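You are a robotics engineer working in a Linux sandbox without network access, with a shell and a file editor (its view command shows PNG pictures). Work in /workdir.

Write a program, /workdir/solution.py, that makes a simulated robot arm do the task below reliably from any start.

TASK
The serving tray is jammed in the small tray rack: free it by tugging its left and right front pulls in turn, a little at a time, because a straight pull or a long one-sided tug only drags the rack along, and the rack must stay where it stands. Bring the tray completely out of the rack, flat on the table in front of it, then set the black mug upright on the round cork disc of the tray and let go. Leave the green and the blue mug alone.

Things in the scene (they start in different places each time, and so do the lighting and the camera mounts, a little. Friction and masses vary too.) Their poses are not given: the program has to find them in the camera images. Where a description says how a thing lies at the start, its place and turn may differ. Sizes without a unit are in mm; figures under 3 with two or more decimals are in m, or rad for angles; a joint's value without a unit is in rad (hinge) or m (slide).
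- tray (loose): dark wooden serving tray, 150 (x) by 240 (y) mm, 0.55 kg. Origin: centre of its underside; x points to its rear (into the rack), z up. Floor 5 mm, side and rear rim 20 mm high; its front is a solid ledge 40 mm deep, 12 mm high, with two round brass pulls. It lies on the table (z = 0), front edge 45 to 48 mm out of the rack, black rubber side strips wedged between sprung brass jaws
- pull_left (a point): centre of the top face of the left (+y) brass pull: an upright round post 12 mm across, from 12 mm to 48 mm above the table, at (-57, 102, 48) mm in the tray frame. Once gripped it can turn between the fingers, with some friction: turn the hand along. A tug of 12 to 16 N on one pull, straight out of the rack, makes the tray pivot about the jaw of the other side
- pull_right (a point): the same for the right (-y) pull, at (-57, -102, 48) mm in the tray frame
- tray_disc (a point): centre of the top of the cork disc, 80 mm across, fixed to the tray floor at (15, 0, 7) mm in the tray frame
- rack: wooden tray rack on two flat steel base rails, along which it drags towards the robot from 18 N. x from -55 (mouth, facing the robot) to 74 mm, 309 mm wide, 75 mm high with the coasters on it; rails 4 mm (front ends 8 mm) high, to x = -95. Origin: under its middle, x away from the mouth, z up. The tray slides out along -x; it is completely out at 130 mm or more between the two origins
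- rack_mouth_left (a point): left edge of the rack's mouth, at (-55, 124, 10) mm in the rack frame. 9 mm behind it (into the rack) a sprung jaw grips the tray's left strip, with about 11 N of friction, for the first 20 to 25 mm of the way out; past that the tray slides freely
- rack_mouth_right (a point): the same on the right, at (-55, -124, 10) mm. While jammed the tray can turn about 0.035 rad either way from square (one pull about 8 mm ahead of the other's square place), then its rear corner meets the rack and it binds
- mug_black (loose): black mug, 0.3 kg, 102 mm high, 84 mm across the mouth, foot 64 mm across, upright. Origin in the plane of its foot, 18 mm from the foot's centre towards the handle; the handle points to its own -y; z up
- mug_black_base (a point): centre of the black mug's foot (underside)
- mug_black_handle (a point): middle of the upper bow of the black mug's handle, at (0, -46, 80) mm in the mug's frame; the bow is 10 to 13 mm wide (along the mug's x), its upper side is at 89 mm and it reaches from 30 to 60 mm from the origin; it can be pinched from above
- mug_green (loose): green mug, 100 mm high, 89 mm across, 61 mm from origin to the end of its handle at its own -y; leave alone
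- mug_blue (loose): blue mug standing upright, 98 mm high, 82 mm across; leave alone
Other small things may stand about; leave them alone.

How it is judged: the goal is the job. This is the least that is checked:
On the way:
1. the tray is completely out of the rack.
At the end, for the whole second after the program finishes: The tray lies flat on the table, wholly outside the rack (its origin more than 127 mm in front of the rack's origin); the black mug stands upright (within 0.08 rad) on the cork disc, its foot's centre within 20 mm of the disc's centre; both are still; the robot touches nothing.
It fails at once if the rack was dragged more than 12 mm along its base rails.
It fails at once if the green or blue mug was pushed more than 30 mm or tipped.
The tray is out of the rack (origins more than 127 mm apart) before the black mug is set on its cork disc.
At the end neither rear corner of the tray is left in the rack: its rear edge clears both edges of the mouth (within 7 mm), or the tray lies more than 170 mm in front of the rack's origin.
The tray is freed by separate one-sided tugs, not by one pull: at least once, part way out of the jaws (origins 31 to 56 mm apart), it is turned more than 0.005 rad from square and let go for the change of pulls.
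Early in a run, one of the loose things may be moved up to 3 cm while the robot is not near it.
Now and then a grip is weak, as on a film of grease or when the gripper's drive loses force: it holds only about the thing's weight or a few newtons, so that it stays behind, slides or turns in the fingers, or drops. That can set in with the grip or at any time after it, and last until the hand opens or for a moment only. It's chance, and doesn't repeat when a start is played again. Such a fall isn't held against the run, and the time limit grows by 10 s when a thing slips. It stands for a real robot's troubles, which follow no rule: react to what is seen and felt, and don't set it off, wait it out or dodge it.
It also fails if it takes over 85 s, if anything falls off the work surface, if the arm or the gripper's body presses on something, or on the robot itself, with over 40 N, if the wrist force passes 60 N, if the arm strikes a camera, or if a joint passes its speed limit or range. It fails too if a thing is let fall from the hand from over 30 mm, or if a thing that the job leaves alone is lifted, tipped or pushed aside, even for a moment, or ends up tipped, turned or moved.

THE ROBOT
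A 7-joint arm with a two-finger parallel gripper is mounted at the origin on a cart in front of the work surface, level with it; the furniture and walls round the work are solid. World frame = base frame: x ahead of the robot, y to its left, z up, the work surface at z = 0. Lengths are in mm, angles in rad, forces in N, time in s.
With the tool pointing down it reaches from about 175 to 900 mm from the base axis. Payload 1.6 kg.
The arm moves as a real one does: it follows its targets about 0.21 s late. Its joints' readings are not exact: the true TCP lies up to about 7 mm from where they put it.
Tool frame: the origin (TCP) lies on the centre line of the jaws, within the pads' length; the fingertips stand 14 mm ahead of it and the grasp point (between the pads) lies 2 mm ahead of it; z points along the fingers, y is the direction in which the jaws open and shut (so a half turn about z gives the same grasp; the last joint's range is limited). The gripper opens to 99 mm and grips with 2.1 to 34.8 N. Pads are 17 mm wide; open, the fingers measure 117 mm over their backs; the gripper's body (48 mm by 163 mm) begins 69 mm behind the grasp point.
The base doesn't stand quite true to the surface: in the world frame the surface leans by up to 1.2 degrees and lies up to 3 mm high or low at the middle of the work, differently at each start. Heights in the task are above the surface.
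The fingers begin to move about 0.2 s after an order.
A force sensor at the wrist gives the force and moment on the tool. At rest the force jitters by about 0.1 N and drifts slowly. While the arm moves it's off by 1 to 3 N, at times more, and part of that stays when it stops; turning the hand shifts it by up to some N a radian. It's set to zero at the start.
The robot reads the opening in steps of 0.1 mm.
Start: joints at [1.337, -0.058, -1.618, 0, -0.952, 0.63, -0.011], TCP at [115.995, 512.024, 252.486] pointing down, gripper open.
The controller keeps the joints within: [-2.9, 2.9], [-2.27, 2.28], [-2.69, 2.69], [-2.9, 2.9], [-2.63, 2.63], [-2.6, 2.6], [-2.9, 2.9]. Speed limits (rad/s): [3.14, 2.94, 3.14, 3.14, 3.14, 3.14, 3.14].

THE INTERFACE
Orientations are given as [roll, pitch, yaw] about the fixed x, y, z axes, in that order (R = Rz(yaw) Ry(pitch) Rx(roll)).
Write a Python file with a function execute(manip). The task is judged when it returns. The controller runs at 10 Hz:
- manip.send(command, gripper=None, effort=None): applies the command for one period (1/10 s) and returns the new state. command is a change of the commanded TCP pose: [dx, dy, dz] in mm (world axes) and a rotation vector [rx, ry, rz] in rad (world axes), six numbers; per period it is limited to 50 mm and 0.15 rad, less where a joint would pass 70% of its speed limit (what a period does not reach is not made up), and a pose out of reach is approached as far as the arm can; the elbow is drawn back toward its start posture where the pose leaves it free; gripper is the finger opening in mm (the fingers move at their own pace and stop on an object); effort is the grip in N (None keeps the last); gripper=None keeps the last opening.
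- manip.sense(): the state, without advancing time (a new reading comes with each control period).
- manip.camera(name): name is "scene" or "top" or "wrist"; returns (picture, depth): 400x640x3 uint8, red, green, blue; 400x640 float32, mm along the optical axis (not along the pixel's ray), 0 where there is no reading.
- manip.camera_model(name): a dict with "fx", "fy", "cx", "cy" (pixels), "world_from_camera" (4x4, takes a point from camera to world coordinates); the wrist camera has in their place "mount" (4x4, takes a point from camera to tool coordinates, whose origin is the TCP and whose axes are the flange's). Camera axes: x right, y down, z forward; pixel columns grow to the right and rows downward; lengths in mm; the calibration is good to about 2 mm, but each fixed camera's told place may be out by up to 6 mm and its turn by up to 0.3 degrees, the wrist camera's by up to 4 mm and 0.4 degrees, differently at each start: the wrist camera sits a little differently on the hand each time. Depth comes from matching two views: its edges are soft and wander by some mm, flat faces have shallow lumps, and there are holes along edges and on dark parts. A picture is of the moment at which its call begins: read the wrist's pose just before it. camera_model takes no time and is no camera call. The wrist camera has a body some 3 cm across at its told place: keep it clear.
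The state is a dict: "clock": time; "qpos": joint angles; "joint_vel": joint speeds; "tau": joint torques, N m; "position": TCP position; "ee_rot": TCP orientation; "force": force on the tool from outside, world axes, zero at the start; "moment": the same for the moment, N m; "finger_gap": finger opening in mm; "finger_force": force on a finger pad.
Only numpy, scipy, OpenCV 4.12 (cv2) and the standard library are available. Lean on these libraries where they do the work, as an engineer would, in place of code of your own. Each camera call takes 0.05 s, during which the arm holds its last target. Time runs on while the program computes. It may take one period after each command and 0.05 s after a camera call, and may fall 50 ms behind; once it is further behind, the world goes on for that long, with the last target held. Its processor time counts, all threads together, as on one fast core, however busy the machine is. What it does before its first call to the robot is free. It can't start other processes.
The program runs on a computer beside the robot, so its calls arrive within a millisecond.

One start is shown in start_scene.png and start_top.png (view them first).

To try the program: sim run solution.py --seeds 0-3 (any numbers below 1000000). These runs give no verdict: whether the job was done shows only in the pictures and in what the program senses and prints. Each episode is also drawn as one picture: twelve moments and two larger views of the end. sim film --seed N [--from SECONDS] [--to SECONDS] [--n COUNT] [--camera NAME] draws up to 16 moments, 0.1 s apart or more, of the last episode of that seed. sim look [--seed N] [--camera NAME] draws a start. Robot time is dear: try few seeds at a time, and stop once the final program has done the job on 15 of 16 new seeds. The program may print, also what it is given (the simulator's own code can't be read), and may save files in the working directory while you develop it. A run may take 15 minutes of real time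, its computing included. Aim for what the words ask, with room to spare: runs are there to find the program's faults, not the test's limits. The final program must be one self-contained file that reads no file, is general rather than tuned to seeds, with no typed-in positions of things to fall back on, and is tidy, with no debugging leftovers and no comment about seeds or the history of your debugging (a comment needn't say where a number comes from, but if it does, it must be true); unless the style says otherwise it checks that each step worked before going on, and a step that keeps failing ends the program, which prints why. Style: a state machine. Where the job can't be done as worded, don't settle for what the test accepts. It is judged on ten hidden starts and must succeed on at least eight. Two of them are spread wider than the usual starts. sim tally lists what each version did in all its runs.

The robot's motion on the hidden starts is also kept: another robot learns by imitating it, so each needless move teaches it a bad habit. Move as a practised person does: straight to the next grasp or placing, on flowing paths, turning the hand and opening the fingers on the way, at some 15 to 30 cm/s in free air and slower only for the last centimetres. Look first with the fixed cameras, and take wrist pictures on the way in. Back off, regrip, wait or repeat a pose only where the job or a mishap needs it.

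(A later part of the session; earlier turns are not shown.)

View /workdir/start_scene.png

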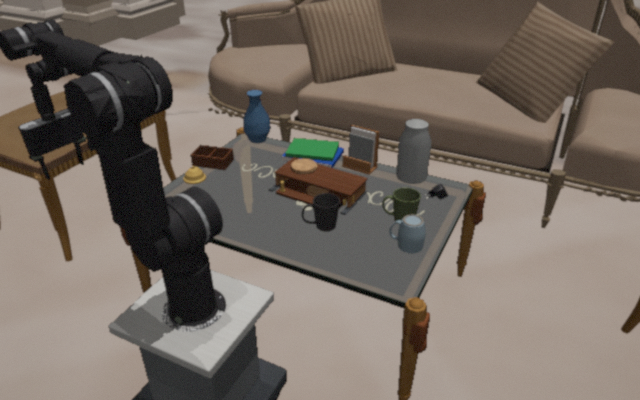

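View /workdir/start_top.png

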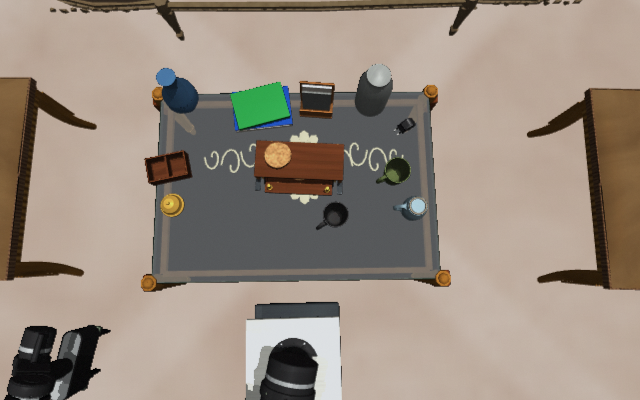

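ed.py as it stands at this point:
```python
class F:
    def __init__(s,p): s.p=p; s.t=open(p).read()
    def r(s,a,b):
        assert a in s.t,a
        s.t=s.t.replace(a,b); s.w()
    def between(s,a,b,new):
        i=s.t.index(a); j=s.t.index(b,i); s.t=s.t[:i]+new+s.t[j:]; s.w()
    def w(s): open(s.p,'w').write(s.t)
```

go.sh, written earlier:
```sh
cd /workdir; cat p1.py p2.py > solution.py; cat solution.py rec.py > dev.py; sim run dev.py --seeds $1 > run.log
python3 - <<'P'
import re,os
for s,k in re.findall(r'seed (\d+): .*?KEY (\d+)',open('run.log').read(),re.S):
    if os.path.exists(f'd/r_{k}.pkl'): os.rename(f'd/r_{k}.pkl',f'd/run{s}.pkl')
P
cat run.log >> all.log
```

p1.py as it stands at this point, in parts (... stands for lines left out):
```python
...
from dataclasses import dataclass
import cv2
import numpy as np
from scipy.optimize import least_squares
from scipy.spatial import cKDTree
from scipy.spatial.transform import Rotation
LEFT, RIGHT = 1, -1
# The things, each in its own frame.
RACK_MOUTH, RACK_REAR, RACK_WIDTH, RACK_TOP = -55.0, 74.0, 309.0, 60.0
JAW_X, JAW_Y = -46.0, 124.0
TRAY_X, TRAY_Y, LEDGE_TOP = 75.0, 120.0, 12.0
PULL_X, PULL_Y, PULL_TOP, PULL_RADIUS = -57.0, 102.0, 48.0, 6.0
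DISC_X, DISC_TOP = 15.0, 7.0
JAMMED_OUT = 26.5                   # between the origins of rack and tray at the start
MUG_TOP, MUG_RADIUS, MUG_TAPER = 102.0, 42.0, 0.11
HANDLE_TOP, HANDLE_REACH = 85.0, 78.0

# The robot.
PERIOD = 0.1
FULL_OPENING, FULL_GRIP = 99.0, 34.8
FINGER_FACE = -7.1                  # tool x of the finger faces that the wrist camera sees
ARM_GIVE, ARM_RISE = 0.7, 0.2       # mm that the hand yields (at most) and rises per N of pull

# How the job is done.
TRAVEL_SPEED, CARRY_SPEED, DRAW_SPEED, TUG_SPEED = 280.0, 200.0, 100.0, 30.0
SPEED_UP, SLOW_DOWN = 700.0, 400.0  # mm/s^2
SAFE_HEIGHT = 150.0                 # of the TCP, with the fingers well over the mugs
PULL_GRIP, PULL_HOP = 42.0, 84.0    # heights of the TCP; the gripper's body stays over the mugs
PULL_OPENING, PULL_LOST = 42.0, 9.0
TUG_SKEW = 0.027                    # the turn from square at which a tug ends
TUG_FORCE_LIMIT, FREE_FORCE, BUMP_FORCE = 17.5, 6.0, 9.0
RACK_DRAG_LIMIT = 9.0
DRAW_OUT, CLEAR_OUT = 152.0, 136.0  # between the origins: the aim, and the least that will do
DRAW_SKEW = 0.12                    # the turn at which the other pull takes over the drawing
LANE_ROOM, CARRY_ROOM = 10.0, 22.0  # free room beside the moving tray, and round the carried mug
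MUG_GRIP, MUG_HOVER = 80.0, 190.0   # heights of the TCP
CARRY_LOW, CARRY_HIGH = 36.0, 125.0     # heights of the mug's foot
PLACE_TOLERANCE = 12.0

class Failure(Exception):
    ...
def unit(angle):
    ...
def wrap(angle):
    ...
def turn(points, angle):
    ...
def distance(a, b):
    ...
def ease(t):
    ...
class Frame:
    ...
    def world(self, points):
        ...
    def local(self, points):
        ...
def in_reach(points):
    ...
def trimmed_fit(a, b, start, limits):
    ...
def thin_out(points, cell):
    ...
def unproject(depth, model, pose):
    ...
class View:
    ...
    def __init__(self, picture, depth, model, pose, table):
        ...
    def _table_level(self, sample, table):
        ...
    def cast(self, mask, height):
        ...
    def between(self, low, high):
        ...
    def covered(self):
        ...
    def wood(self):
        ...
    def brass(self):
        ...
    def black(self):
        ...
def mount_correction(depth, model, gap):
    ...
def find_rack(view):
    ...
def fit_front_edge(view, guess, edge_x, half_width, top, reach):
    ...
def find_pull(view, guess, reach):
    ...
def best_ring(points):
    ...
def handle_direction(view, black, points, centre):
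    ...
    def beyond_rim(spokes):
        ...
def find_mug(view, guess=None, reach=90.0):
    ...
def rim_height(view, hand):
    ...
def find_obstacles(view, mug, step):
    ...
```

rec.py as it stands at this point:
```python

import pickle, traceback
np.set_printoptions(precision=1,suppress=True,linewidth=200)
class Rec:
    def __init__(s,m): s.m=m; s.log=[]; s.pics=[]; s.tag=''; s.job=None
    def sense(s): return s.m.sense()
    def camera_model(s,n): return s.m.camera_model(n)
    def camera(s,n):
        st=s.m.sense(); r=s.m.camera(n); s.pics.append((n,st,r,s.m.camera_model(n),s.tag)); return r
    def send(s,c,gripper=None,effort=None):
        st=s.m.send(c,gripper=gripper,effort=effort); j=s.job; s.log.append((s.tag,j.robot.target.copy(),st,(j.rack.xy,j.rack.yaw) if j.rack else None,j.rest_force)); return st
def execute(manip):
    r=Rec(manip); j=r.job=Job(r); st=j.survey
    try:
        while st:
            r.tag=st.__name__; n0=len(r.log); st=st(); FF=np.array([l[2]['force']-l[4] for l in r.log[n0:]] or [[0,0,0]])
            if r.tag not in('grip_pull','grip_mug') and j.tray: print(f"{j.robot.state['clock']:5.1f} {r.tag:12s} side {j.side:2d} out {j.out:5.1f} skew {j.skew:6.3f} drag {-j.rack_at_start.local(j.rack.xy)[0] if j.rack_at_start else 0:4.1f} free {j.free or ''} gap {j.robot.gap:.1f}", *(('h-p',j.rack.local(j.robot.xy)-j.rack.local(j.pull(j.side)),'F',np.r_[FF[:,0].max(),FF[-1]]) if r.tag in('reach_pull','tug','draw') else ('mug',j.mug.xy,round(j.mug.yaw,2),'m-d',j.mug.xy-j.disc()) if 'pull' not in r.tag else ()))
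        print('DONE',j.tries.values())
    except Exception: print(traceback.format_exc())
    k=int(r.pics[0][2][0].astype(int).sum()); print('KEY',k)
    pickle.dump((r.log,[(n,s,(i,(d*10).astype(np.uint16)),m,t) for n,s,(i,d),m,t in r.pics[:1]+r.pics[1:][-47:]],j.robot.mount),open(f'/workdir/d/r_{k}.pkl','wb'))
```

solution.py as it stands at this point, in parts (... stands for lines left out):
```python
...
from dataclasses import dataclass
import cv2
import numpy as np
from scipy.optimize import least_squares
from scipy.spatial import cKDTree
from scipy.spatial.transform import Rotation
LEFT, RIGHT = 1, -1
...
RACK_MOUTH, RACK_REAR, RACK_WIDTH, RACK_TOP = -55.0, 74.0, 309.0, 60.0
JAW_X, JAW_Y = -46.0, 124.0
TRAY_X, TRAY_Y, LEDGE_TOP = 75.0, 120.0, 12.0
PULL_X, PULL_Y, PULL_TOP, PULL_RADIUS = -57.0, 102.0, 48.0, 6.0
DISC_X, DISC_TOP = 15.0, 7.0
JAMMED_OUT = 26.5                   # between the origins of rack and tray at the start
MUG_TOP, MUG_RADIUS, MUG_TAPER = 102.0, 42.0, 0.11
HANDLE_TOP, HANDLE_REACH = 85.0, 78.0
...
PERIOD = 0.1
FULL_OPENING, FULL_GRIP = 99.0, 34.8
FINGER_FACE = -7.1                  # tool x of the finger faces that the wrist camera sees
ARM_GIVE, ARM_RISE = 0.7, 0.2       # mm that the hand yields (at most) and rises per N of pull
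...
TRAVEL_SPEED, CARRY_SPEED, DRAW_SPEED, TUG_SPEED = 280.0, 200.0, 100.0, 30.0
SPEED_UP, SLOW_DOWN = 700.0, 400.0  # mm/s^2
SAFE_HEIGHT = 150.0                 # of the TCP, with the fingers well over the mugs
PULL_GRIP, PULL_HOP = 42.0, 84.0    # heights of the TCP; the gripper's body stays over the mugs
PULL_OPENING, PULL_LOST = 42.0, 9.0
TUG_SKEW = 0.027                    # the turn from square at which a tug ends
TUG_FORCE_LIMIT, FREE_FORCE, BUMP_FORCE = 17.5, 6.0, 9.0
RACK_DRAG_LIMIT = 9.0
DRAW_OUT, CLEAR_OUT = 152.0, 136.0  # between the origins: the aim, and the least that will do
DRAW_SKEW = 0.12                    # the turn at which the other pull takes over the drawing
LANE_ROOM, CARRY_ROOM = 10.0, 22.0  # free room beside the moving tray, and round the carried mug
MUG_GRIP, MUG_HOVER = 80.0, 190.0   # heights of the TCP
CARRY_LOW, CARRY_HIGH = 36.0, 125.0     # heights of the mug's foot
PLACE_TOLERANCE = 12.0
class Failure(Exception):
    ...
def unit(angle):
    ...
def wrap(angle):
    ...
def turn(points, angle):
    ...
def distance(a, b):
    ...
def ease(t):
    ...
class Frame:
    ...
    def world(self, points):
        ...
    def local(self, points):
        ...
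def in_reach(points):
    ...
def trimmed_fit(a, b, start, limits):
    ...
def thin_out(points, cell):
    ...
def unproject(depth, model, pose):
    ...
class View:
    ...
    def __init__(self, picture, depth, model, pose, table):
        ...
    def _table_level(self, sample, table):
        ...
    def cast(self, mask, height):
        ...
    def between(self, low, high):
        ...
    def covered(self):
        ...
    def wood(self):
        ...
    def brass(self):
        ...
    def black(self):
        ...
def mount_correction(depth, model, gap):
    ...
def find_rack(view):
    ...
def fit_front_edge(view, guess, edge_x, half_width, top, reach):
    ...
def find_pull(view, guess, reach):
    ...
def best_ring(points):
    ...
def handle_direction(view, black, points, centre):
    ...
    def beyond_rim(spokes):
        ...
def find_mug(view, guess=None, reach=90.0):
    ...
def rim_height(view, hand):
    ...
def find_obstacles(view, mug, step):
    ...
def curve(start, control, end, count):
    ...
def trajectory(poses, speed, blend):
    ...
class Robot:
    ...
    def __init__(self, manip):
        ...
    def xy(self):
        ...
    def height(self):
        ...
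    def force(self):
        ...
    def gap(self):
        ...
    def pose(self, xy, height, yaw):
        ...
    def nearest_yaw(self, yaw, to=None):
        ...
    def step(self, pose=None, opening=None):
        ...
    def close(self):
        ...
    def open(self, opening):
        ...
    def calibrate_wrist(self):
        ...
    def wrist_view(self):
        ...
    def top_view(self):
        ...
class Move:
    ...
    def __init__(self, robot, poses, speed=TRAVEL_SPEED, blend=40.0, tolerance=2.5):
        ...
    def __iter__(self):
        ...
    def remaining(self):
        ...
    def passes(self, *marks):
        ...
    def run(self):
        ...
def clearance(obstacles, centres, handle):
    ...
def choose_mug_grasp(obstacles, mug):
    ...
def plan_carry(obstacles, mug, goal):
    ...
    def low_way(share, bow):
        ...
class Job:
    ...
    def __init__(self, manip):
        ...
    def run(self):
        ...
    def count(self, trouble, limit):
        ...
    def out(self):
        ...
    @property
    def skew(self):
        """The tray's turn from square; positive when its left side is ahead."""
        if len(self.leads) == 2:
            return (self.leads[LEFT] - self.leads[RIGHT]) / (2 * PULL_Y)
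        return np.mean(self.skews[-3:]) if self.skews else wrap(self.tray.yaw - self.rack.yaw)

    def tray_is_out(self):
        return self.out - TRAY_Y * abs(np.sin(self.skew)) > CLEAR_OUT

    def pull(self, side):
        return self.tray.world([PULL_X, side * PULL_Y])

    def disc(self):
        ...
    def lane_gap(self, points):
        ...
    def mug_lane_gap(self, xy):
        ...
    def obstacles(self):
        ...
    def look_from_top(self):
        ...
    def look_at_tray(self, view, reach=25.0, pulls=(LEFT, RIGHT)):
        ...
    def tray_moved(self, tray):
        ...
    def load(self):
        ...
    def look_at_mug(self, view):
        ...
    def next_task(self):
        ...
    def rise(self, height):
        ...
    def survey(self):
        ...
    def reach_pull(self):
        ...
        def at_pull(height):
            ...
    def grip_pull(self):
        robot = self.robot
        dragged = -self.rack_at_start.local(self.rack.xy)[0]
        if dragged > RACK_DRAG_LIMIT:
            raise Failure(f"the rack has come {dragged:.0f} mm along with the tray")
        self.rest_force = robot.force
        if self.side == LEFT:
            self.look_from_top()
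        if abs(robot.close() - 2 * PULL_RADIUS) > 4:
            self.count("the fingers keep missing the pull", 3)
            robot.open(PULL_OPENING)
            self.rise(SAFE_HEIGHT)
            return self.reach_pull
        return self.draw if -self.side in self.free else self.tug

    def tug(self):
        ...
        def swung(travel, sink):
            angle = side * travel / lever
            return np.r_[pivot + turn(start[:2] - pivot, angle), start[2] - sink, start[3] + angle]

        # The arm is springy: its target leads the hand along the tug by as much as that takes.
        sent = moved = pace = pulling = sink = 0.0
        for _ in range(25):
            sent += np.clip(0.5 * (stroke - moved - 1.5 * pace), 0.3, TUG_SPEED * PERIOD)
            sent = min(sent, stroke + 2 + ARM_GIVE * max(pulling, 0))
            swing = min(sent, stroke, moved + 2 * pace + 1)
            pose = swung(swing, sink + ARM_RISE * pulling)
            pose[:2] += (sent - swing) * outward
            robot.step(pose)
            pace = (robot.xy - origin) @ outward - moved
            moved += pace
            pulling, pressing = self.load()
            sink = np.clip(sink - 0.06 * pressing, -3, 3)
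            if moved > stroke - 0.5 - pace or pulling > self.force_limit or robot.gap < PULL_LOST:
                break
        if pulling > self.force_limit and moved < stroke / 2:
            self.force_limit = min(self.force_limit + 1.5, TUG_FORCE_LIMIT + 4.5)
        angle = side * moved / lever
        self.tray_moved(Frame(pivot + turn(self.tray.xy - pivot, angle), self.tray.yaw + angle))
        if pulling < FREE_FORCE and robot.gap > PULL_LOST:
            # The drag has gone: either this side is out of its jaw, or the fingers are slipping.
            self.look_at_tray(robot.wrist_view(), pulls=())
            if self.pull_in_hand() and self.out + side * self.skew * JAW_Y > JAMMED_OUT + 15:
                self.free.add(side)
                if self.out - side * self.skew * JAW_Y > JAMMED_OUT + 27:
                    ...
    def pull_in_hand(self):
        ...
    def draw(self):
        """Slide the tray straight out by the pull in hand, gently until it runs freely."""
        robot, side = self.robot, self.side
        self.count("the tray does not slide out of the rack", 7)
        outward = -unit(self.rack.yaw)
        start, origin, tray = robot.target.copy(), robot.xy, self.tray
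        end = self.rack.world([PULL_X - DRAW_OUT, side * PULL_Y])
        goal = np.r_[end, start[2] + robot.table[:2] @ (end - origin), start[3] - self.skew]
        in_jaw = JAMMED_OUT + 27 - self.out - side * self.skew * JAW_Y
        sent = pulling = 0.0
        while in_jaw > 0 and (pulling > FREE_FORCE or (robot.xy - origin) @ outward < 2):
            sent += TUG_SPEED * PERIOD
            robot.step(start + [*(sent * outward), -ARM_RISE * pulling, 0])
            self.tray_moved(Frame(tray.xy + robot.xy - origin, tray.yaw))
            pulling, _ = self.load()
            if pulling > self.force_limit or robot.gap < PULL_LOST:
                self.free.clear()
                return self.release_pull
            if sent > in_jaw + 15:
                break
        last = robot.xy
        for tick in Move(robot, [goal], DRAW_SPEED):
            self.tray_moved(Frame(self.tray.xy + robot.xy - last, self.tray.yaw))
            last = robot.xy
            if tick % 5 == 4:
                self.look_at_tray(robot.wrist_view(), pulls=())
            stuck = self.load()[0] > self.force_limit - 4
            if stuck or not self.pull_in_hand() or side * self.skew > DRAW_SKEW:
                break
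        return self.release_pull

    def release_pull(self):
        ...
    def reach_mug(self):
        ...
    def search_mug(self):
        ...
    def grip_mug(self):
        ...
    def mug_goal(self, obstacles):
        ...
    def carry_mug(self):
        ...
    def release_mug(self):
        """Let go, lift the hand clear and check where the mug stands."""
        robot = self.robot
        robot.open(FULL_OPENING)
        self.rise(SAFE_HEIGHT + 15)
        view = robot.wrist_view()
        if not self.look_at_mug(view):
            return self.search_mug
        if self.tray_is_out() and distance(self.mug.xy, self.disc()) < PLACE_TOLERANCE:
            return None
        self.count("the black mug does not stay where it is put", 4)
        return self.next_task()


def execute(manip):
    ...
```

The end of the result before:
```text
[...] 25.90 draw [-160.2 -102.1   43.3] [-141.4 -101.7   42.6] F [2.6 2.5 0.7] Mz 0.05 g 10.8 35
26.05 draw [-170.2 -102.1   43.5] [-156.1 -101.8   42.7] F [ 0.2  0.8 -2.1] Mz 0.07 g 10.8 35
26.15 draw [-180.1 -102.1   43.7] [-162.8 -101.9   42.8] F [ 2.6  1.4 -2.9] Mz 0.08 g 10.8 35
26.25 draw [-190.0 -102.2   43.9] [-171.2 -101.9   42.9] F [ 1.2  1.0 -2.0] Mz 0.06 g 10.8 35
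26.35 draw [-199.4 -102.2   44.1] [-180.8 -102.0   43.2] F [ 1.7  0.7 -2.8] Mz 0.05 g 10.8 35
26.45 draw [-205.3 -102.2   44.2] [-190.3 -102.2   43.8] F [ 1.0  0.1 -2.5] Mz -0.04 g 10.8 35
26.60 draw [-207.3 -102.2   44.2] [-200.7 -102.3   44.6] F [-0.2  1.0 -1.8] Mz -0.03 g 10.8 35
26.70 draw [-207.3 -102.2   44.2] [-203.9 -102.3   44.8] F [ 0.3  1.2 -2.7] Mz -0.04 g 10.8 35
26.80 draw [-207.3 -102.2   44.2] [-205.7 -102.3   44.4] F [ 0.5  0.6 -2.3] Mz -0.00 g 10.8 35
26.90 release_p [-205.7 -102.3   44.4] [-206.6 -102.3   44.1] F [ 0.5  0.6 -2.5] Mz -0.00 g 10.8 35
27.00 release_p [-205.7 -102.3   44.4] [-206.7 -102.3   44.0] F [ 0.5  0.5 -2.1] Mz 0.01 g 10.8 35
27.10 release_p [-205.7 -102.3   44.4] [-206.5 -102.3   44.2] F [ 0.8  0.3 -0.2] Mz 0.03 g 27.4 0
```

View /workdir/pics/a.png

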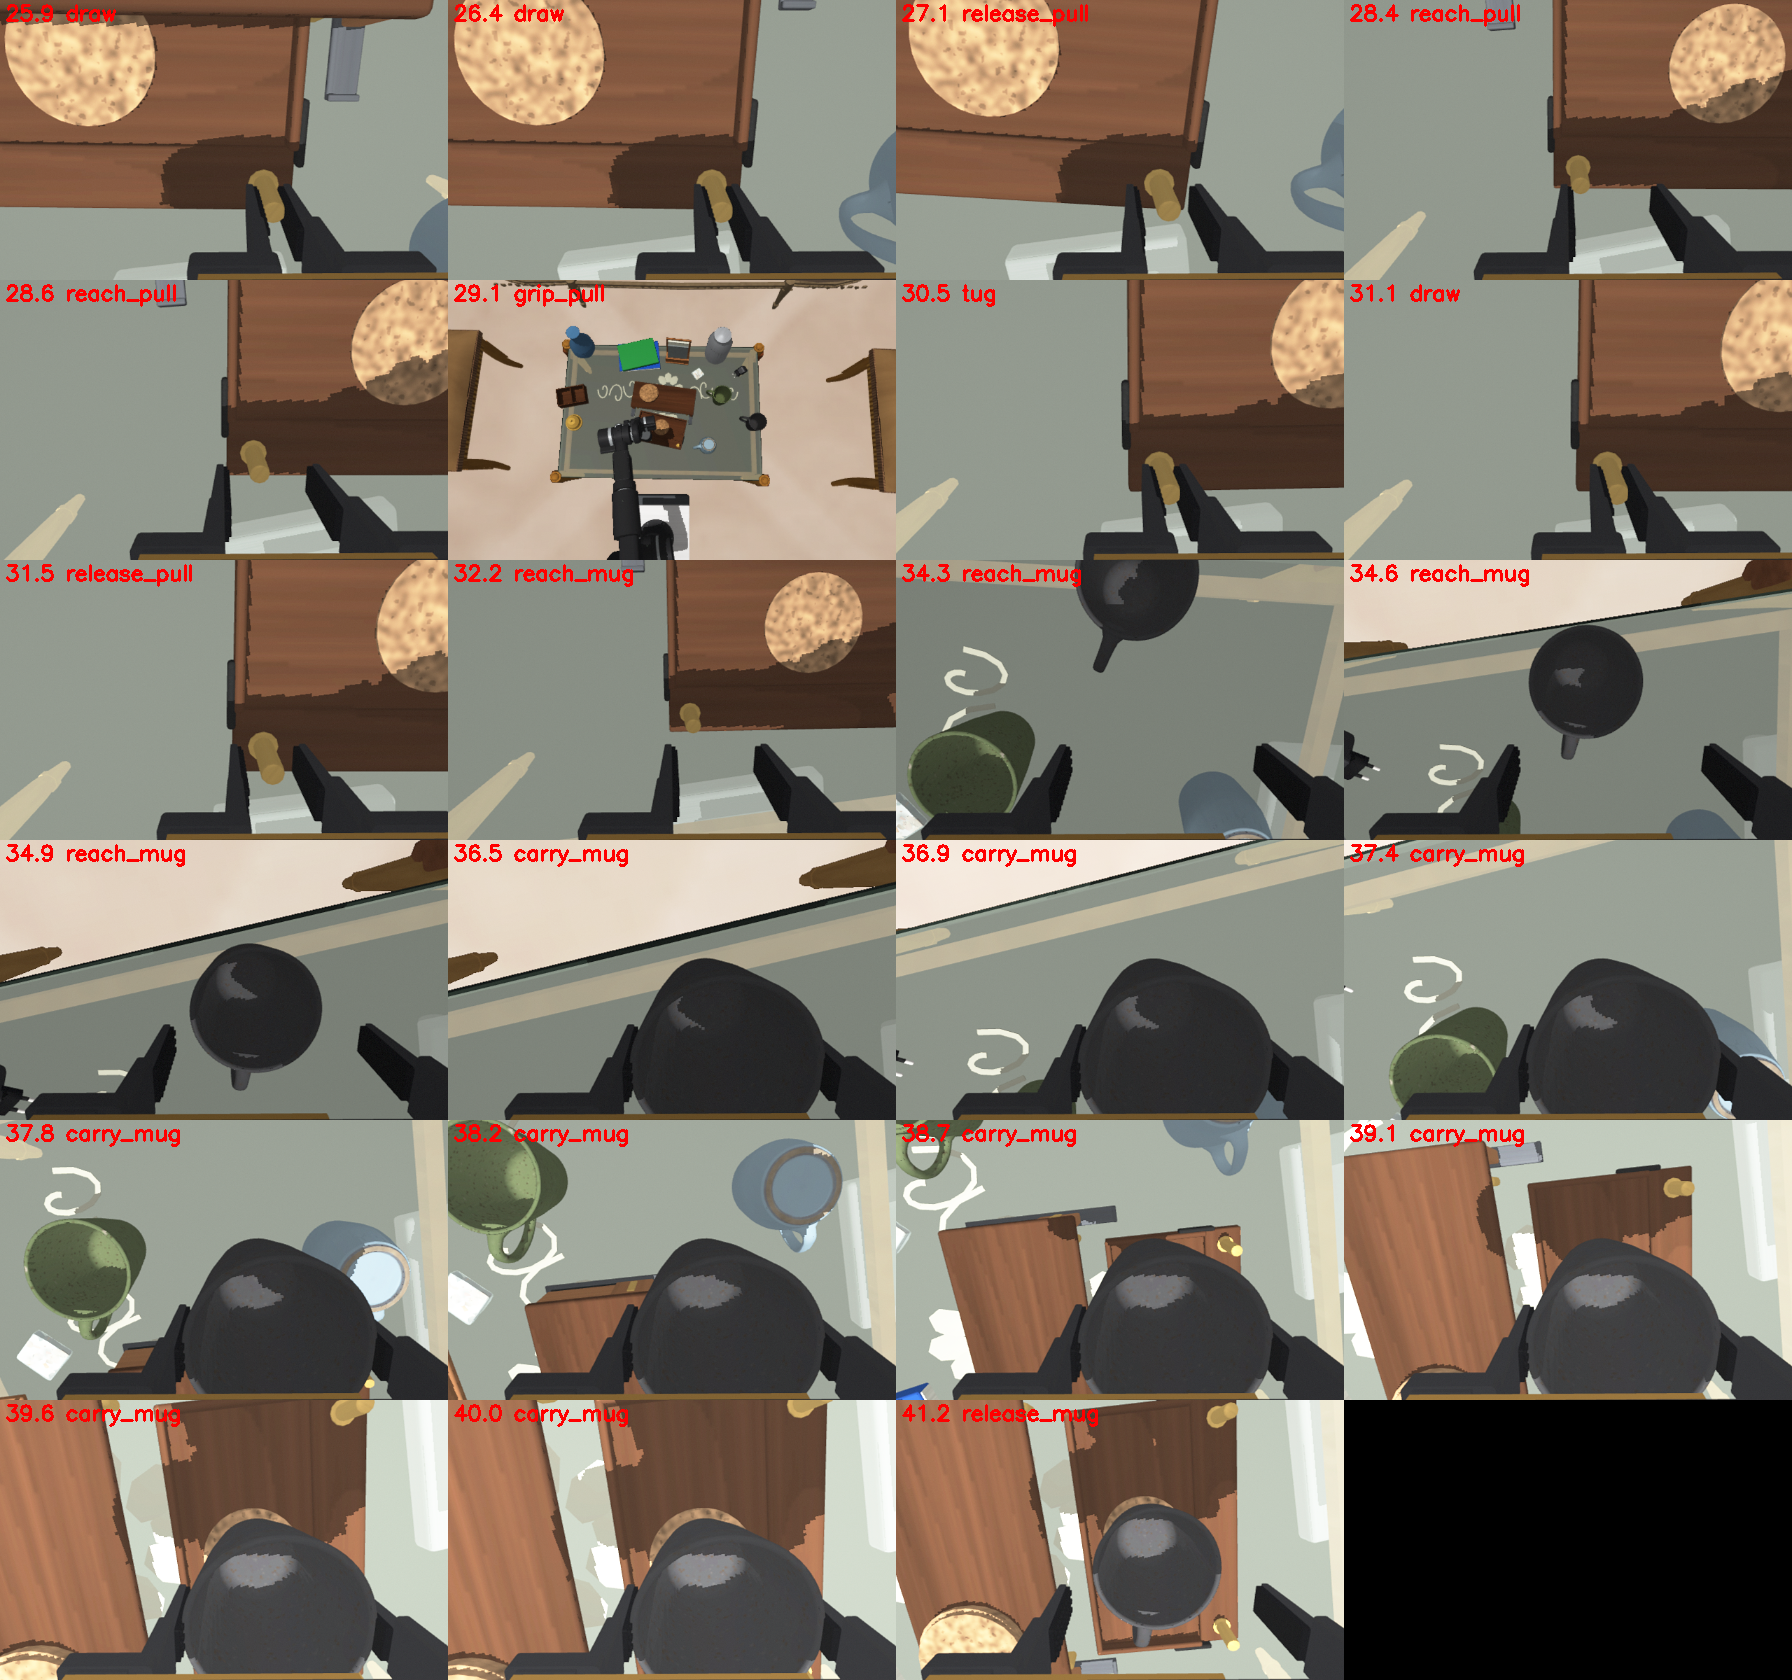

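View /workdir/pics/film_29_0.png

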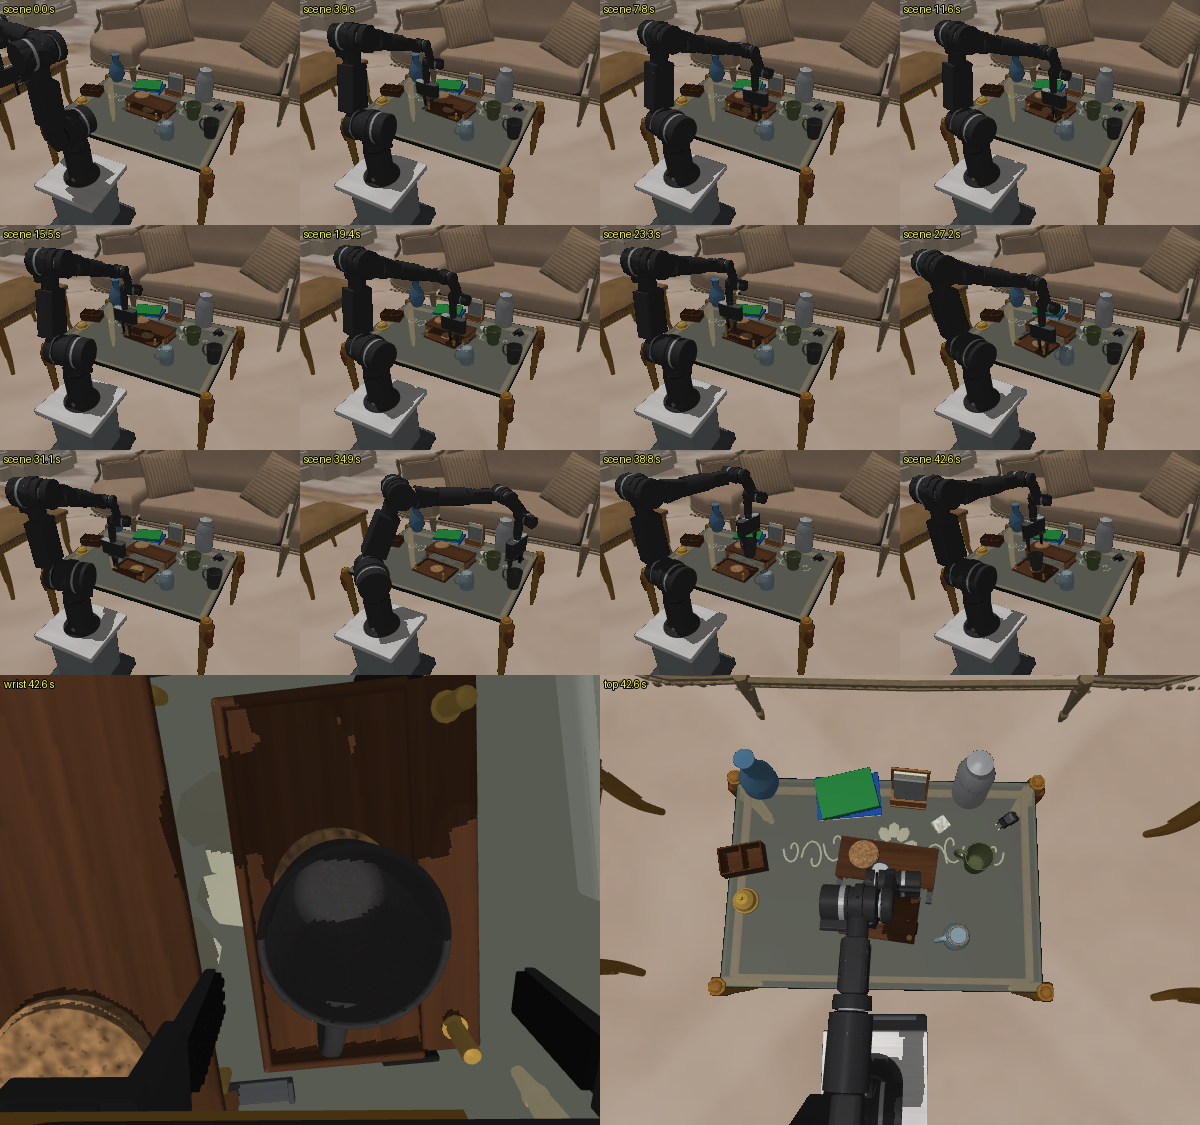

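```bash
cd /workdir; python3 - <<'E'
from ed import F
a=F('p1.py');b=F('p2.py')
a.between('ARM_GIVE, ARM_RISE','\n\n# How','''ARM_GIVE = 0.7                      # mm that the hand yields for each N of pull, at most
ARM_RISE = 0.17                     # mm that it rises for each mm that it yields''')
a.r('152.0, 136.0','152.0, 134.0')
a.r('MUG_TOP, MUG_RADIUS, MUG_TAPER','JAWS_END = JAMMED_OUT + 27          # the same when the jaws have let go for certain\nMUG_TOP, MUG_RADIUS, MUG_TAPER')
b.r('sink + ARM_RISE * pulling','sink + ARM_RISE * (sent - moved - 2 * pace)')
b.r('sink - 0.06 * pressing, -3, 3','sink - 0.04 * (pressing + 1), -2, 2')
b.r('''self.out + side * self.skew * JAW_Y > JAMMED_OUT + 15''','self.side_out(side) > JAWS_END - 12')
b.r('''self.out - side * self.skew * JAW_Y > JAMMED_OUT + 27''','self.is_free(-side)')
b.r('self.draw if -self.side in self.free else','self.draw if self.is_free(-self.side) else')
b.r('''    def tray_is_out''','''    def side_out(self, side):
        return self.out + side * self.skew * JAW_Y

    def is_free(self, side):
        return side in self.free or self.side_out(side) > JAWS_END

    def tray_is_out''')
b.r('self.out - TRAY_Y * abs(np.sin(self.skew)) > CLEAR_OUT','min(self.side_out(LEFT), self.side_out(RIGHT)) > CLEAR_OUT')
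b.r('in_jaw = JAMMED_OUT + 27 - self.out - side * self.skew * JAW_Y','in_jaw = 0.0 if self.is_free(side) else JAWS_END - self.side_out(side)')
b.r('-ARM_RISE * pulling, 0]','-ARM_RISE * ARM_GIVE * pulling, 0]')
b.r('''        if not self.look_at_mug(view):
            return self.search_mug
        if self.tray''','''        if not self.look_at_mug(view):
            return self.search_mug
        if self.tray_is_out():
            self.look_at_tray(view, 15.0)
        if self.tray''')
r=F('rec.py'); r.r("r.tag not in('grip_pull','grip_mug')","r.tag not in('grip_pull','grip_mug','release_pull')")
E
bash go.sh 2-5; cat run.log; bash go.sh 31,66; cat run.log
```

```text
seed 2: ran (33.37 s, 0.07 s of it while the program computed)
  peaks (forces smoothed over 0.04 s; joint_speed as a share of its limit): {'wrist_N': 16.29, 'joint_speed': 0.18}
  printed:
      0.0 survey       side  1 out  26.5 skew  0.000 drag  0.0 free  gap 99.1 mug [ 653.4 -267.4] 1.46 m-d [  79.6 -236. ]
      3.6 reach_pull   side  1 out  24.2 skew -0.014 drag -0.0 free  gap 42.0 h-p [-0.2  0.2] F [ 1.6 -0.2 -0.8  0.2]
      5.0 tug          side  1 out  28.3 skew  0.019 drag -0.0 free  gap 10.8 h-p [0.3 0.8] F [14.9 14.7 -3.4 -4.9]
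      7.2 reach_pull   side -1 out  28.8 skew  0.026 drag -2.5 free  gap 42.0 h-p [-0.1  0.6] F [ 1.8 -0.7  0.4  0.2]
      8.3 tug          side -1 out  36.3 skew -0.037 drag -2.5 free  gap 1.6 h-p [ 0.1 -1.9] F [ 6.6  0.9  0.3 -0.4]
      9.2 reach_pull   side -1 out  29.0 skew  0.027 drag -2.4 free  gap 42.0 h-p [-2.3 -0.3] F [ 1.1  0.8  0.4 -0.7]
     10.7 tug          side -1 out  34.3 skew -0.017 drag -2.4 free  gap 10.8 h-p [-0.2 -0.3] F [15.5 15.5  0.7 -2.7]
     12.9 reach_pull   side  1 out  35.3 skew -0.024 drag -0.4 free  gap 42.0 h-p [ 0.2 -0.4] F [ 1.  -0.7 -0.1  0.3]
     14.3 tug          side  1 out  41.2 skew  0.022 drag -0.4 free  gap 10.8 h-p [0.2 1.4] F [16.2 14.9 -5.3 -2.3]
     16.6 reach_pull   side -1 out  43.3 skew  0.037 drag -2.6 free  gap 42.0 h-p [-0.1  0.6] F [ 1.5  0.3 -0.4  0.2]
     17.9 tug          side -1 out  53.5 skew -0.006 drag -2.8 free {-1} gap 10.8 h-p [ 1.3 -2.6] F [13.7  3.5  0.7  6. ]
     20.2 reach_pull   side  1 out  55.1 skew -0.018 drag -0.4 free {-1} gap 42.0 h-p [ 0.1 -0.2] F [ 1.4  0.   0.6 -0.4]
     22.4 draw         side  1 out 151.4 skew -0.016 drag -0.2 free {-1} gap 10.8 h-p [0.1 0.3] F [ 3.8  0.2 -1.2 -3.1]
     26.3 reach_mug    side -1 out 150.2 skew  0.018 drag -0.2 free {-1} gap 99.0 mug [ 663.3 -262.7] 1.33 m-d [ 225.5 -239.7]
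     30.8 carry_mug    side -1 out 150.2 skew  0.018 drag -0.2 free {-1} gap 82.3 mug [437.9 -22.9] 1.33 m-d [0.1 0. ]
     31.9 release_mug  side -1 out 151.1 skew  0.024 drag -2.0 free {-1} gap 99.0 mug [437.4 -23.4] 1.21 m-d [-1.6 -3.6]
    DONE dict_values([5, 1])
    KEY 108180181
seed 3: ran (32.08 s, 0.08 s of it while the program computed)
  peaks (forces smoothed over 0.04 s; joint_speed as a share of its limit): {'wrist_N': 14.95, 'joint_speed': 0.17}
  printed:
      0.0 survey       side  1 out  26.5 skew  0.000 drag  0.0 free  gap 99.1 mug [ 394.1 -242. ] 1.56 m-d [-282.3 -284.5]
      3.8 reach_pull   side  1 out  25.5 skew -0.011 drag -0.0 free  gap 42.0 h-p [-0.2  0.5] F [ 2.3 -0.3 -0.3 -0.3]
      5.1 tug          side  1 out  30.0 skew  0.026 drag -0.0 free  gap 10.7 h-p [0.4 0.4] F [14.8 14.5 -3.  -3.3]
      7.3 reach_pull   side -1 out  30.1 skew  0.031 drag -1.7 free  gap 42.0 h-p [-0.1  1. ] F [ 1.5  0.  -0.3 -0. ]
      8.8 tug          side -1 out  36.4 skew -0.022 drag -1.7 free  gap 10.7 h-p [ 0.3 -0.7] F [14.5 13.7  4.  -3.4]
     11.0 reach_pull   side  1 out  37.7 skew -0.025 drag  0.0 free  gap 42.0 h-p [ 0.2 -0.2] F [ 1.2  0.7 -0.  -0.1]
     12.1 tug          side  1 out  42.8 skew  0.014 drag  0.0 free  gap 7.0 h-p [0.2 2.2] F [ 5.9 -6.1 -2.1  0.1]
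     12.9 reach_pull   side  1 out  37.5 skew -0.031 drag -0.2 free  gap 42.0 h-p [-1.5  0.9] F [0.2 0.2 0.4 0. ]
     14.4 tug          side  1 out  45.5 skew  0.036 drag -0.2 free  gap 10.7 h-p [-0.   1.6] F [12.6  7.7 -2.5 -1.6]
     16.6 reach_pull   side -1 out  45.8 skew  0.039 drag -1.8 free  gap 42.0 h-p [-0.1  1. ] F [ 1.7 -1.1 -0.3  0.2]
     17.9 tug          side -1 out  51.9 skew -0.012 drag -1.8 free {-1} gap 10.7 h-p [-0.8 -1.9] F [11.1  3.3  4.2  4.3]
     20.1 reach_pull   side  1 out  55.1 skew -0.033 drag -0.3 free {-1} gap 42.0 h-p [ 0.4 -0.1] F [ 2.9 -0.  -0.4 -0.4]
     22.4 draw         side  1 out 148.7 skew  0.015 drag  0.7 free {-1} gap 10.7 h-p [ 1.2 -0.5] F [ 4.4  0.6  0.6 -3.4]
     26.1 reach_mug    side -1 out 149.1 skew  0.021 drag  0.7 free {-1} gap 99.0 mug [ 411.3 -243.2] 1.5 m-d [-135.2 -283.3]
     29.6 carry_mug    side -1 out 149.1 skew  0.021 drag  0.7 free {-1} gap 81.9 mug [546.5  39.9] 1.5 m-d [-0.  -0.2]
     30.6 release_mug  side -1 out 149.4 skew  0.022 drag -1.4 free {-1} gap 99.0 mug [546.7  40.2] 1.5 m-d [-1.5 -2.6]
    DONE dict_values([5, 1])
    KEY 105983955
seed 4: ran (35.88 s, 0.07 s of it while the program computed)
  peaks (forces smoothed over 0.04 s; joint_speed as a share of its limit): {'wrist_N': 15.35, 'joint_speed': 0.16}
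  printed:
      0.0 survey       side  1 out  26.5 skew  0.000 drag  0.0 free  gap 99.1 mug [ 580.8 -307.8] 1.66 m-d [ -95.3 -390.2]
      3.8 reach_pull   side  1 out  24.4 skew -0.010 drag -0.0 free  gap 42.0 h-p [-0.2  0.5] F [2.6 0.4 1.1 0.2]
      5.0 tug          side  1 out  27.5 skew  0.015 drag -0.0 free  gap 10.8 h-p [0.4 0.6] F [14.6 14.6 -4.9 -1.1]
      7.2 reach_pull   side -1 out  28.2 skew  0.022 drag -1.1 free  gap 42.0 h-p [-0.3  0.9] F [ 1.7  0.2 -0.  -0.3]
      8.3 tug          side -1 out  30.4 skew  0.022 drag -1.2 free  gap 9.2 h-p [-5.1 -1.7] F [ 8.9 -1.3  7.7  2.1]
      9.2 reach_pull   side -1 out  28.2 skew  0.024 drag -1.1 free  gap 42.0 h-p [-1.7  0.6] F [ 0.1 -0.6  0.5  0.8]
     10.5 tug          side -1 out  32.9 skew -0.015 drag -1.1 free  gap 10.8 h-p [-0.1 -0.1] F [12.8 12.5 -1.3 -3.4]
     12.8 reach_pull   side  1 out  34.3 skew -0.022 drag  0.1 free  gap 42.0 h-p [ 0.2 -0.1] F [ 1.7 -0.1 -0.4 -0.3]
     13.9 tug          side  1 out  41.8 skew  0.038 drag  0.1 free  gap 2.2 h-p [0.2 2.5] F [ 6.8  0.3  0.  -1. ]
     14.8 reach_pull   side  1 out  33.9 skew -0.024 drag -0.2 free  gap 42.0 h-p [-2.3  0.6] F [ 0.6  0.6 -0.9  0.2]
     16.1 tug          side  1 out  38.8 skew  0.016 drag -0.2 free  gap 10.8 h-p [-0.  1.] F [13.  12.9 -3.9 -1.5]
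     18.4 reach_pull   side -1 out  40.2 skew  0.024 drag -1.0 free  gap 42.0 h-p [-0.3  0.9] F [ 1.1 -0.1  0.4 -0.5]
     19.7 tug          side -1 out  47.0 skew -0.033 drag -1.0 free  gap 10.8 h-p [ 0.1 -2. ] F [12.2  6.8 -0.8  3. ]
     21.9 reach_pull   side  1 out  48.2 skew -0.038 drag -0.2 free  gap 42.0 h-p [0.3 0.1] F [ 1.  -0.3  0.4  0.6]
     23.2 tug          side  1 out  55.3 skew  0.012 drag -0.7 free {1} gap 10.8 h-p [0.2 2.5] F [9.2 2.5 1.1 2.3]
     24.8 draw         side  1 out 148.7 skew  0.017 drag  0.1 free {1} gap 10.8 h-p [0.2 2.5] F [ 3.6  1.5  0.  -3.9]
     28.8 reach_mug    side -1 out 148.1 skew  0.028 drag  0.1 free {1} gap 99.0 mug [ 599.8 -320.4] 1.51 m-d [  44.1 -414.7]
     33.3 carry_mug    side -1 out 148.1 skew  0.028 drag  0.1 free {1} gap 81.9 mug [556.3  94.5] 1.51 m-d [0.6 0.2]
     34.5 release_mug  side -1 out 149.7 skew  0.032 drag -2.3 free {1} gap 99.0 mug [555.4  94.2] 1.51 m-d [-1.6 -3.2]
    DONE dict_values([7, 1])
    KEY 114188676
seed 5: ran (31.97 s, 0.12 s of it while the program computed)
  peaks (forces smoothed over 0.04 s; joint_speed as a share of its limit): {'wrist_N': 18.52, 'joint_speed': 0.21}
  printed:
      0.0 survey       side  1 out  26.5 skew  0.000 drag  0.0 free  gap 99.1 mug [ 369.3 -284.7] 1.46 m-d [-185.6 -395.7]
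      3.4 reach_pull   side  1 out  26.1 skew -0.016 drag -0.0 free  gap 42.0 h-p [-0.2  0.1] F [ 2.7  0.8 -0.3  0.3]
      4.6 tug          side  1 out  28.7 skew  0.006 drag -0.0 free  gap 10.8 h-p [0.2 0.9] F [17.2 17.2 -6.1 -1. ]
      6.8 reach_pull   side -1 out  29.5 skew  0.014 drag -2.2 free  gap 42.0 h-p [-0.4  0.6] F [ 1.5  0.5  0.  -0.8]
      8.2 tug          side -1 out  33.5 skew -0.019 drag -2.2 free  gap 10.8 h-p [ 0.2 -0.3] F [15.  14.   0.2 -1.7]
     10.4 reach_pull   side  1 out  34.9 skew -0.022 drag -0.0 free  gap 42.0 h-p [ 0.3 -0.4] F [ 0.7 -0.7 -0.2  0.6]
     11.8 tug          side  1 out  39.3 skew  0.010 drag -0.0 free  gap 10.8 h-p [0.2 1.5] F [17.7 16.6 -7.7 -1.6]
     12.3 reach_pull   side  1 out  42.0 skew  0.005 drag -0.4 free  gap 41.9 h-p [1.  1.7] F [0.7 0.2 0.3 0. ]
     13.5 tug          side  1 out  44.4 skew  0.025 drag -0.4 free  gap 10.8 h-p [0.1 0.8] F [11.2 10.3 -2.5 -1.1]
     15.8 reach_pull   side -1 out  43.3 skew  0.044 drag -2.3 free  gap 42.0 h-p [-0.3  0.6] F [ 1.4 -0.2 -0.1 -0.4]
     17.1 tug          side -1 out  52.6 skew -0.011 drag -2.3 free {-1} gap 10.8 h-p [ 1.5 -2. ] F [12.5  3.9  0.7  8.6]
     19.4 reach_pull   side  1 out  54.7 skew -0.023 drag -0.2 free {-1} gap 42.0 h-p [ 0.3 -0.4] F [2.4 0.6 0.1 0.2]
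     21.6 draw         side  1 out 152.0 skew -0.025 drag  0.5 free {-1} gap 10.8 h-p [0.2 0.2] F [ 3.7  0.2 -0.5 -1. ]
     25.6 reach_mug    side -1 out 149.3 skew  0.013 drag  0.5 free {-1} gap 99.0 mug [ 342.8 -274.2] 1.45 m-d [ -87.2 -390.3]
     29.4 carry_mug    side -1 out 149.3 skew  0.013 drag  0.5 free {-1} gap 81.8 mug [429.5 115.7] 1.45 m-d [-0.4 -0.4]
     30.5 release_mug  side -1 out 150.2 skew  0.012 drag -1.5 free {-1} gap 99.0 mug [428.8 115.5] 1.42 m-d [-2.4 -2.8]
    DONE dict_values([5, 1])
    KEY 106635877
seed 2 drawn, picture: /workdir/pics/film_33_2.png
seed 3 drawn, picture: /workdir/pics/film_33_3.png
seed 4 drawn, picture: /workdir/pics/film_33_4.png
seed 5 drawn, picture: /workdir/pics/film_33_5.png
4 run
seed 31: ran (35.96 s, 0.16 s of it while the program computed)
  peaks (forces smoothed over 0.04 s; joint_speed as a share of its limit): {'wrist_N': 15.44, 'joint_speed': 0.21}
  printed:
      0.0 survey       side  1 out  26.5 skew  0.000 drag  0.0 free  gap 99.1 mug [ 537.2 -170.2] 2.38 m-d [-166.8 -121.9]
      4.5 reach_mug    side  1 out  26.5 skew  0.000 drag  0.0 free  gap 99.0 mug [ 510.1 -169.2] 2.34 m-d [-193.9 -120.9]
      6.5 carry_mug    side  1 out  26.5 skew  0.000 drag  0.0 free  gap 81.9 mug [ 510.2 -238.8] 2.34 m-d [-193.8 -190.5]
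      7.7 release_mug  side  1 out  26.5 skew  0.000 drag  0.0 free  gap 99.0 mug [ 509.5 -239.1] 2.31 m-d [-194.5 -190.8]
     10.2 reach_pull   side  1 out  23.6 skew -0.014 drag -0.0 free  gap 42.0 h-p [-0.1 -0. ] F [ 1.7 -0.5  0.5 -0.1]
     11.6 tug          side  1 out  28.1 skew  0.026 drag -0.0 free  gap 10.7 h-p [0.3 0.6] F [16.1 16.1 -2.9 -3.6]
     13.8 reach_pull   side -1 out  28.6 skew  0.030 drag -2.5 free  gap 42.0 h-p [-0.1  0.7] F [ 2.4  0.9 -0.5  0. ]
     15.2 tug          side -1 out  34.7 skew -0.017 drag -2.5 free  gap 10.7 h-p [ 0.2 -0.6] F [15.  14.7  3.8 -3.2]
     17.4 reach_pull   side  1 out  36.1 skew -0.023 drag  0.1 free  gap 42.0 h-p [ 0.2 -0.4] F [1.5 0.1 0.2 0.3]
     18.8 tug          side  1 out  40.9 skew  0.010 drag  0.1 free  gap 10.7 h-p [0.2 1.1] F [13.8 12.4 -2.9 -3. ]
     21.1 reach_pull   side -1 out  43.2 skew  0.032 drag -2.2 free  gap 42.0 h-p [-0.2  0.7] F [ 1.3 -0.3 -0.  -0.5]
     22.2 tug          side -1 out  50.5 skew -0.016 drag -2.6 free {-1} gap 10.7 h-p [ 0.8 -2.1] F [11.5  2.   0.3  5. ]
     24.6 reach_pull   side  1 out  53.3 skew -0.029 drag  0.4 free {-1} gap 42.0 h-p [ 0.4 -0.5] F [ 0.7 -0.2 -0.2  0.8]
     26.9 draw         side  1 out 152.5 skew -0.023 drag  1.3 free {-1} gap 10.7 h-p [0.2 0.2] F [ 4.2  0.4 -0.3 -3.5]
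     30.1 reach_mug    side -1 out 145.4 skew  0.054 drag  1.3 free {-1} gap 99.0 mug [ 509.5 -239.1] 2.32 m-d [ -62.1 -190.2]
     33.4 carry_mug    side -1 out 145.4 skew  0.054 drag  1.3 free {-1} gap 81.8 mug [571.6 -49.1] 2.32 m-d [ 0.  -0.2]
     34.5 release_mug  side -1 out 146.7 skew  0.055 drag -0.7 free {-1} gap 99.0 mug [571.6 -49.1] 2.32 m-d [-0.6 -3.2]
    DONE dict_values([1, 4, 1])
    KEY 109272413
seed 66: ran (47.35 s)
  peaks (forces smoothed over 0.04 s; joint_speed as a share of its limit): {'wrist_N': 16.23, 'joint_speed': 0.33}
  printed:
      0.0 survey       side  1 out  26.5 skew  0.000 drag  0.0 free  gap 99.1 mug [ 507.7 -127. ] 2.1 m-d [-171.  -133.4]
      4.5 reach_mug    side  1 out  26.5 skew  0.000 drag  0.0 free  gap 99.0 mug [ 515.8 -143.8] -2.5 m-d [-162.9 -150.2]
      6.8 carry_mug    side  1 out  26.5 skew  0.000 drag  0.0 free  gap 80.6 mug [ 476.6 -203.3] -2.5 m-d [-202.1 -209.7]
      8.1 release_mug  side  1 out  26.5 skew  0.000 drag  0.0 free  gap 99.0 mug [ 476.7 -203.2] -0.63 m-d [-202.  -209.6]
     11.2 reach_pull   side  1 out  25.1 skew -0.005 drag -0.0 free  gap 42.0 h-p [-0.   0.2] F [2.5 0.4 1.2 0.6]
     12.4 tug          side  1 out  27.8 skew  0.021 drag -0.0 free  gap 10.8 h-p [0.3 1.1] F [15.8 15.8 -2.4 -3.3]
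     14.7 reach_pull   side -1 out  28.6 skew  0.027 drag -1.6 free  gap 42.0 h-p [-0.  1.] F [ 1.8 -0.2 -0.5 -0.5]
     16.1 tug          side -1 out  34.6 skew -0.024 drag -1.6 free  gap 10.8 h-p [ 0.4 -0.5] F [14.2 14.   3.1 -1.9]
     18.3 reach_pull   side  1 out  35.1 skew -0.028 drag  0.2 free  gap 42.0 h-p [ 0.2 -0.2] F [ 2.3  0.  -0.1  0.5]
     19.8 tug          side  1 out  41.2 skew  0.024 drag  0.2 free  gap 10.8 h-p [0.  1.5] F [14.2 13.4 -2.3 -3.4]
     22.0 reach_pull   side -1 out  44.4 skew  0.040 drag -1.7 free  gap 42.0 h-p [0.1 0.8] F [ 1.2 -0.1  0.6  0. ]
     23.2 tug          side -1 out  50.5 skew -0.010 drag -1.7 free {-1} gap 10.8 h-p [ 1.1 -1.3] F [11.5  4.2 -0.1  8.6]
     25.5 reach_pull   side  1 out  55.0 skew -0.017 drag -0.3 free {-1} gap 42.0 h-p [ 0.3 -0. ] F [ 0.9 -0.1 -0.2 -0.2]
     27.8 draw         side  1 out 152.0 skew -0.024 drag  0.2 free {-1} gap 10.8 h-p [0.2 0.5] F [ 3.9  0.5 -0.2 -4. ]
     30.9 reach_mug    side  1 out 153.5 skew -0.024 drag  0.2 free {-1} gap 99.0 mug [ 476.7 -203.3] -0.44 m-d [ -74.7 -200.5]
     32.6 search_mug   side  1 out 153.5 skew -0.024 drag  0.2 free {-1} gap 99.0 mug [ 471.2 -204. ] -0.44 m-d [ -80.2 -201.2]
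     34.0 reach_mug    side  1 out 153.5 skew -0.024 drag  0.2 free {-1} gap 99.1 mug [ 470.1 -201.2] -0.5 m-d [ -81.3 -198.4]
     35.1 search_mug   side  1 out 153.5 skew -0.024 drag  0.2 free {-1} gap 99.0 mug [ 469.8 -199.1] -0.51 m-d [ -81.6 -196.3]
     36.5 reach_mug    side  1 out 153.5 skew -0.024 drag  0.2 free {-1} gap 99.0 mug [ 470.4 -199. ] -0.51 m-d [ -81.  -196.2]
     38.2 search_mug   side  1 out 153.5 skew -0.024 drag  0.2 free {-1} gap 99.0 mug [ 470. -198.] -0.52 m-d [ -81.3 -195.2]
     39.5 reach_mug    side  1 out 153.5 skew -0.024 drag  0.2 free {-1} gap 99.0 mug [ 470.2 -198. ] -0.51 m-d [ -81.2 -195.3]
     41.2 search_mug   side  1 out 153.5 skew -0.024 drag  0.2 free {-1} gap 99.0 mug [ 470.  -197.2] -0.52 m-d [ -81.3 -194.5]
     42.6 reach_mug    side  1 out 153.5 skew -0.024 drag  0.2 free {-1} gap 99.0 mug [ 469.8 -196.2] -0.53 m-d [ -81.6 -193.4]
     44.3 search_mug   side  1 out 153.5 skew -0.024 drag  0.2 free {-1} gap 99.0 mug [ 469.4 -194.9] -0.55 m-d [ -82.  -192.1]
     45.6 reach_mug    side  1 out 153.5 skew -0.024 drag  0.2 free {-1} gap 99.0 mug [ 470.1 -195.2] -0.54 m-d [ -81.3 -192.5]
    Traceback (most recent call last):
      File "/workdir/dev.py", line 985, in execute
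        r.tag=st.__name__; n0=len(r.log); st=st(); FF=np.array([l[2]['force']-l[4] for l in r.log[n0:]] or [[0,0,0]])
                                             ~~^^
      File "/workdir/dev.py", line 891, in search_mug
        self.count("the black mug can't be grasped and carried", 5)
        ~~~~~~~~~~^^^^^^^^^^^^^^^^^^^^^^^^^^^^^^^^^^^^^^^^^^^^^^^^^
      File "/workdir/dev.py", line 588, in count
        raise Failure(trouble)
    program.Failure: the black mug can't be grasped and carried
    
    KEY 111936390
seed 31 drawn, picture: /workdir/pics/film_35_31.png
seed 66 drawn, picture: /workdir/pics/film_35_66.png
2 run
```

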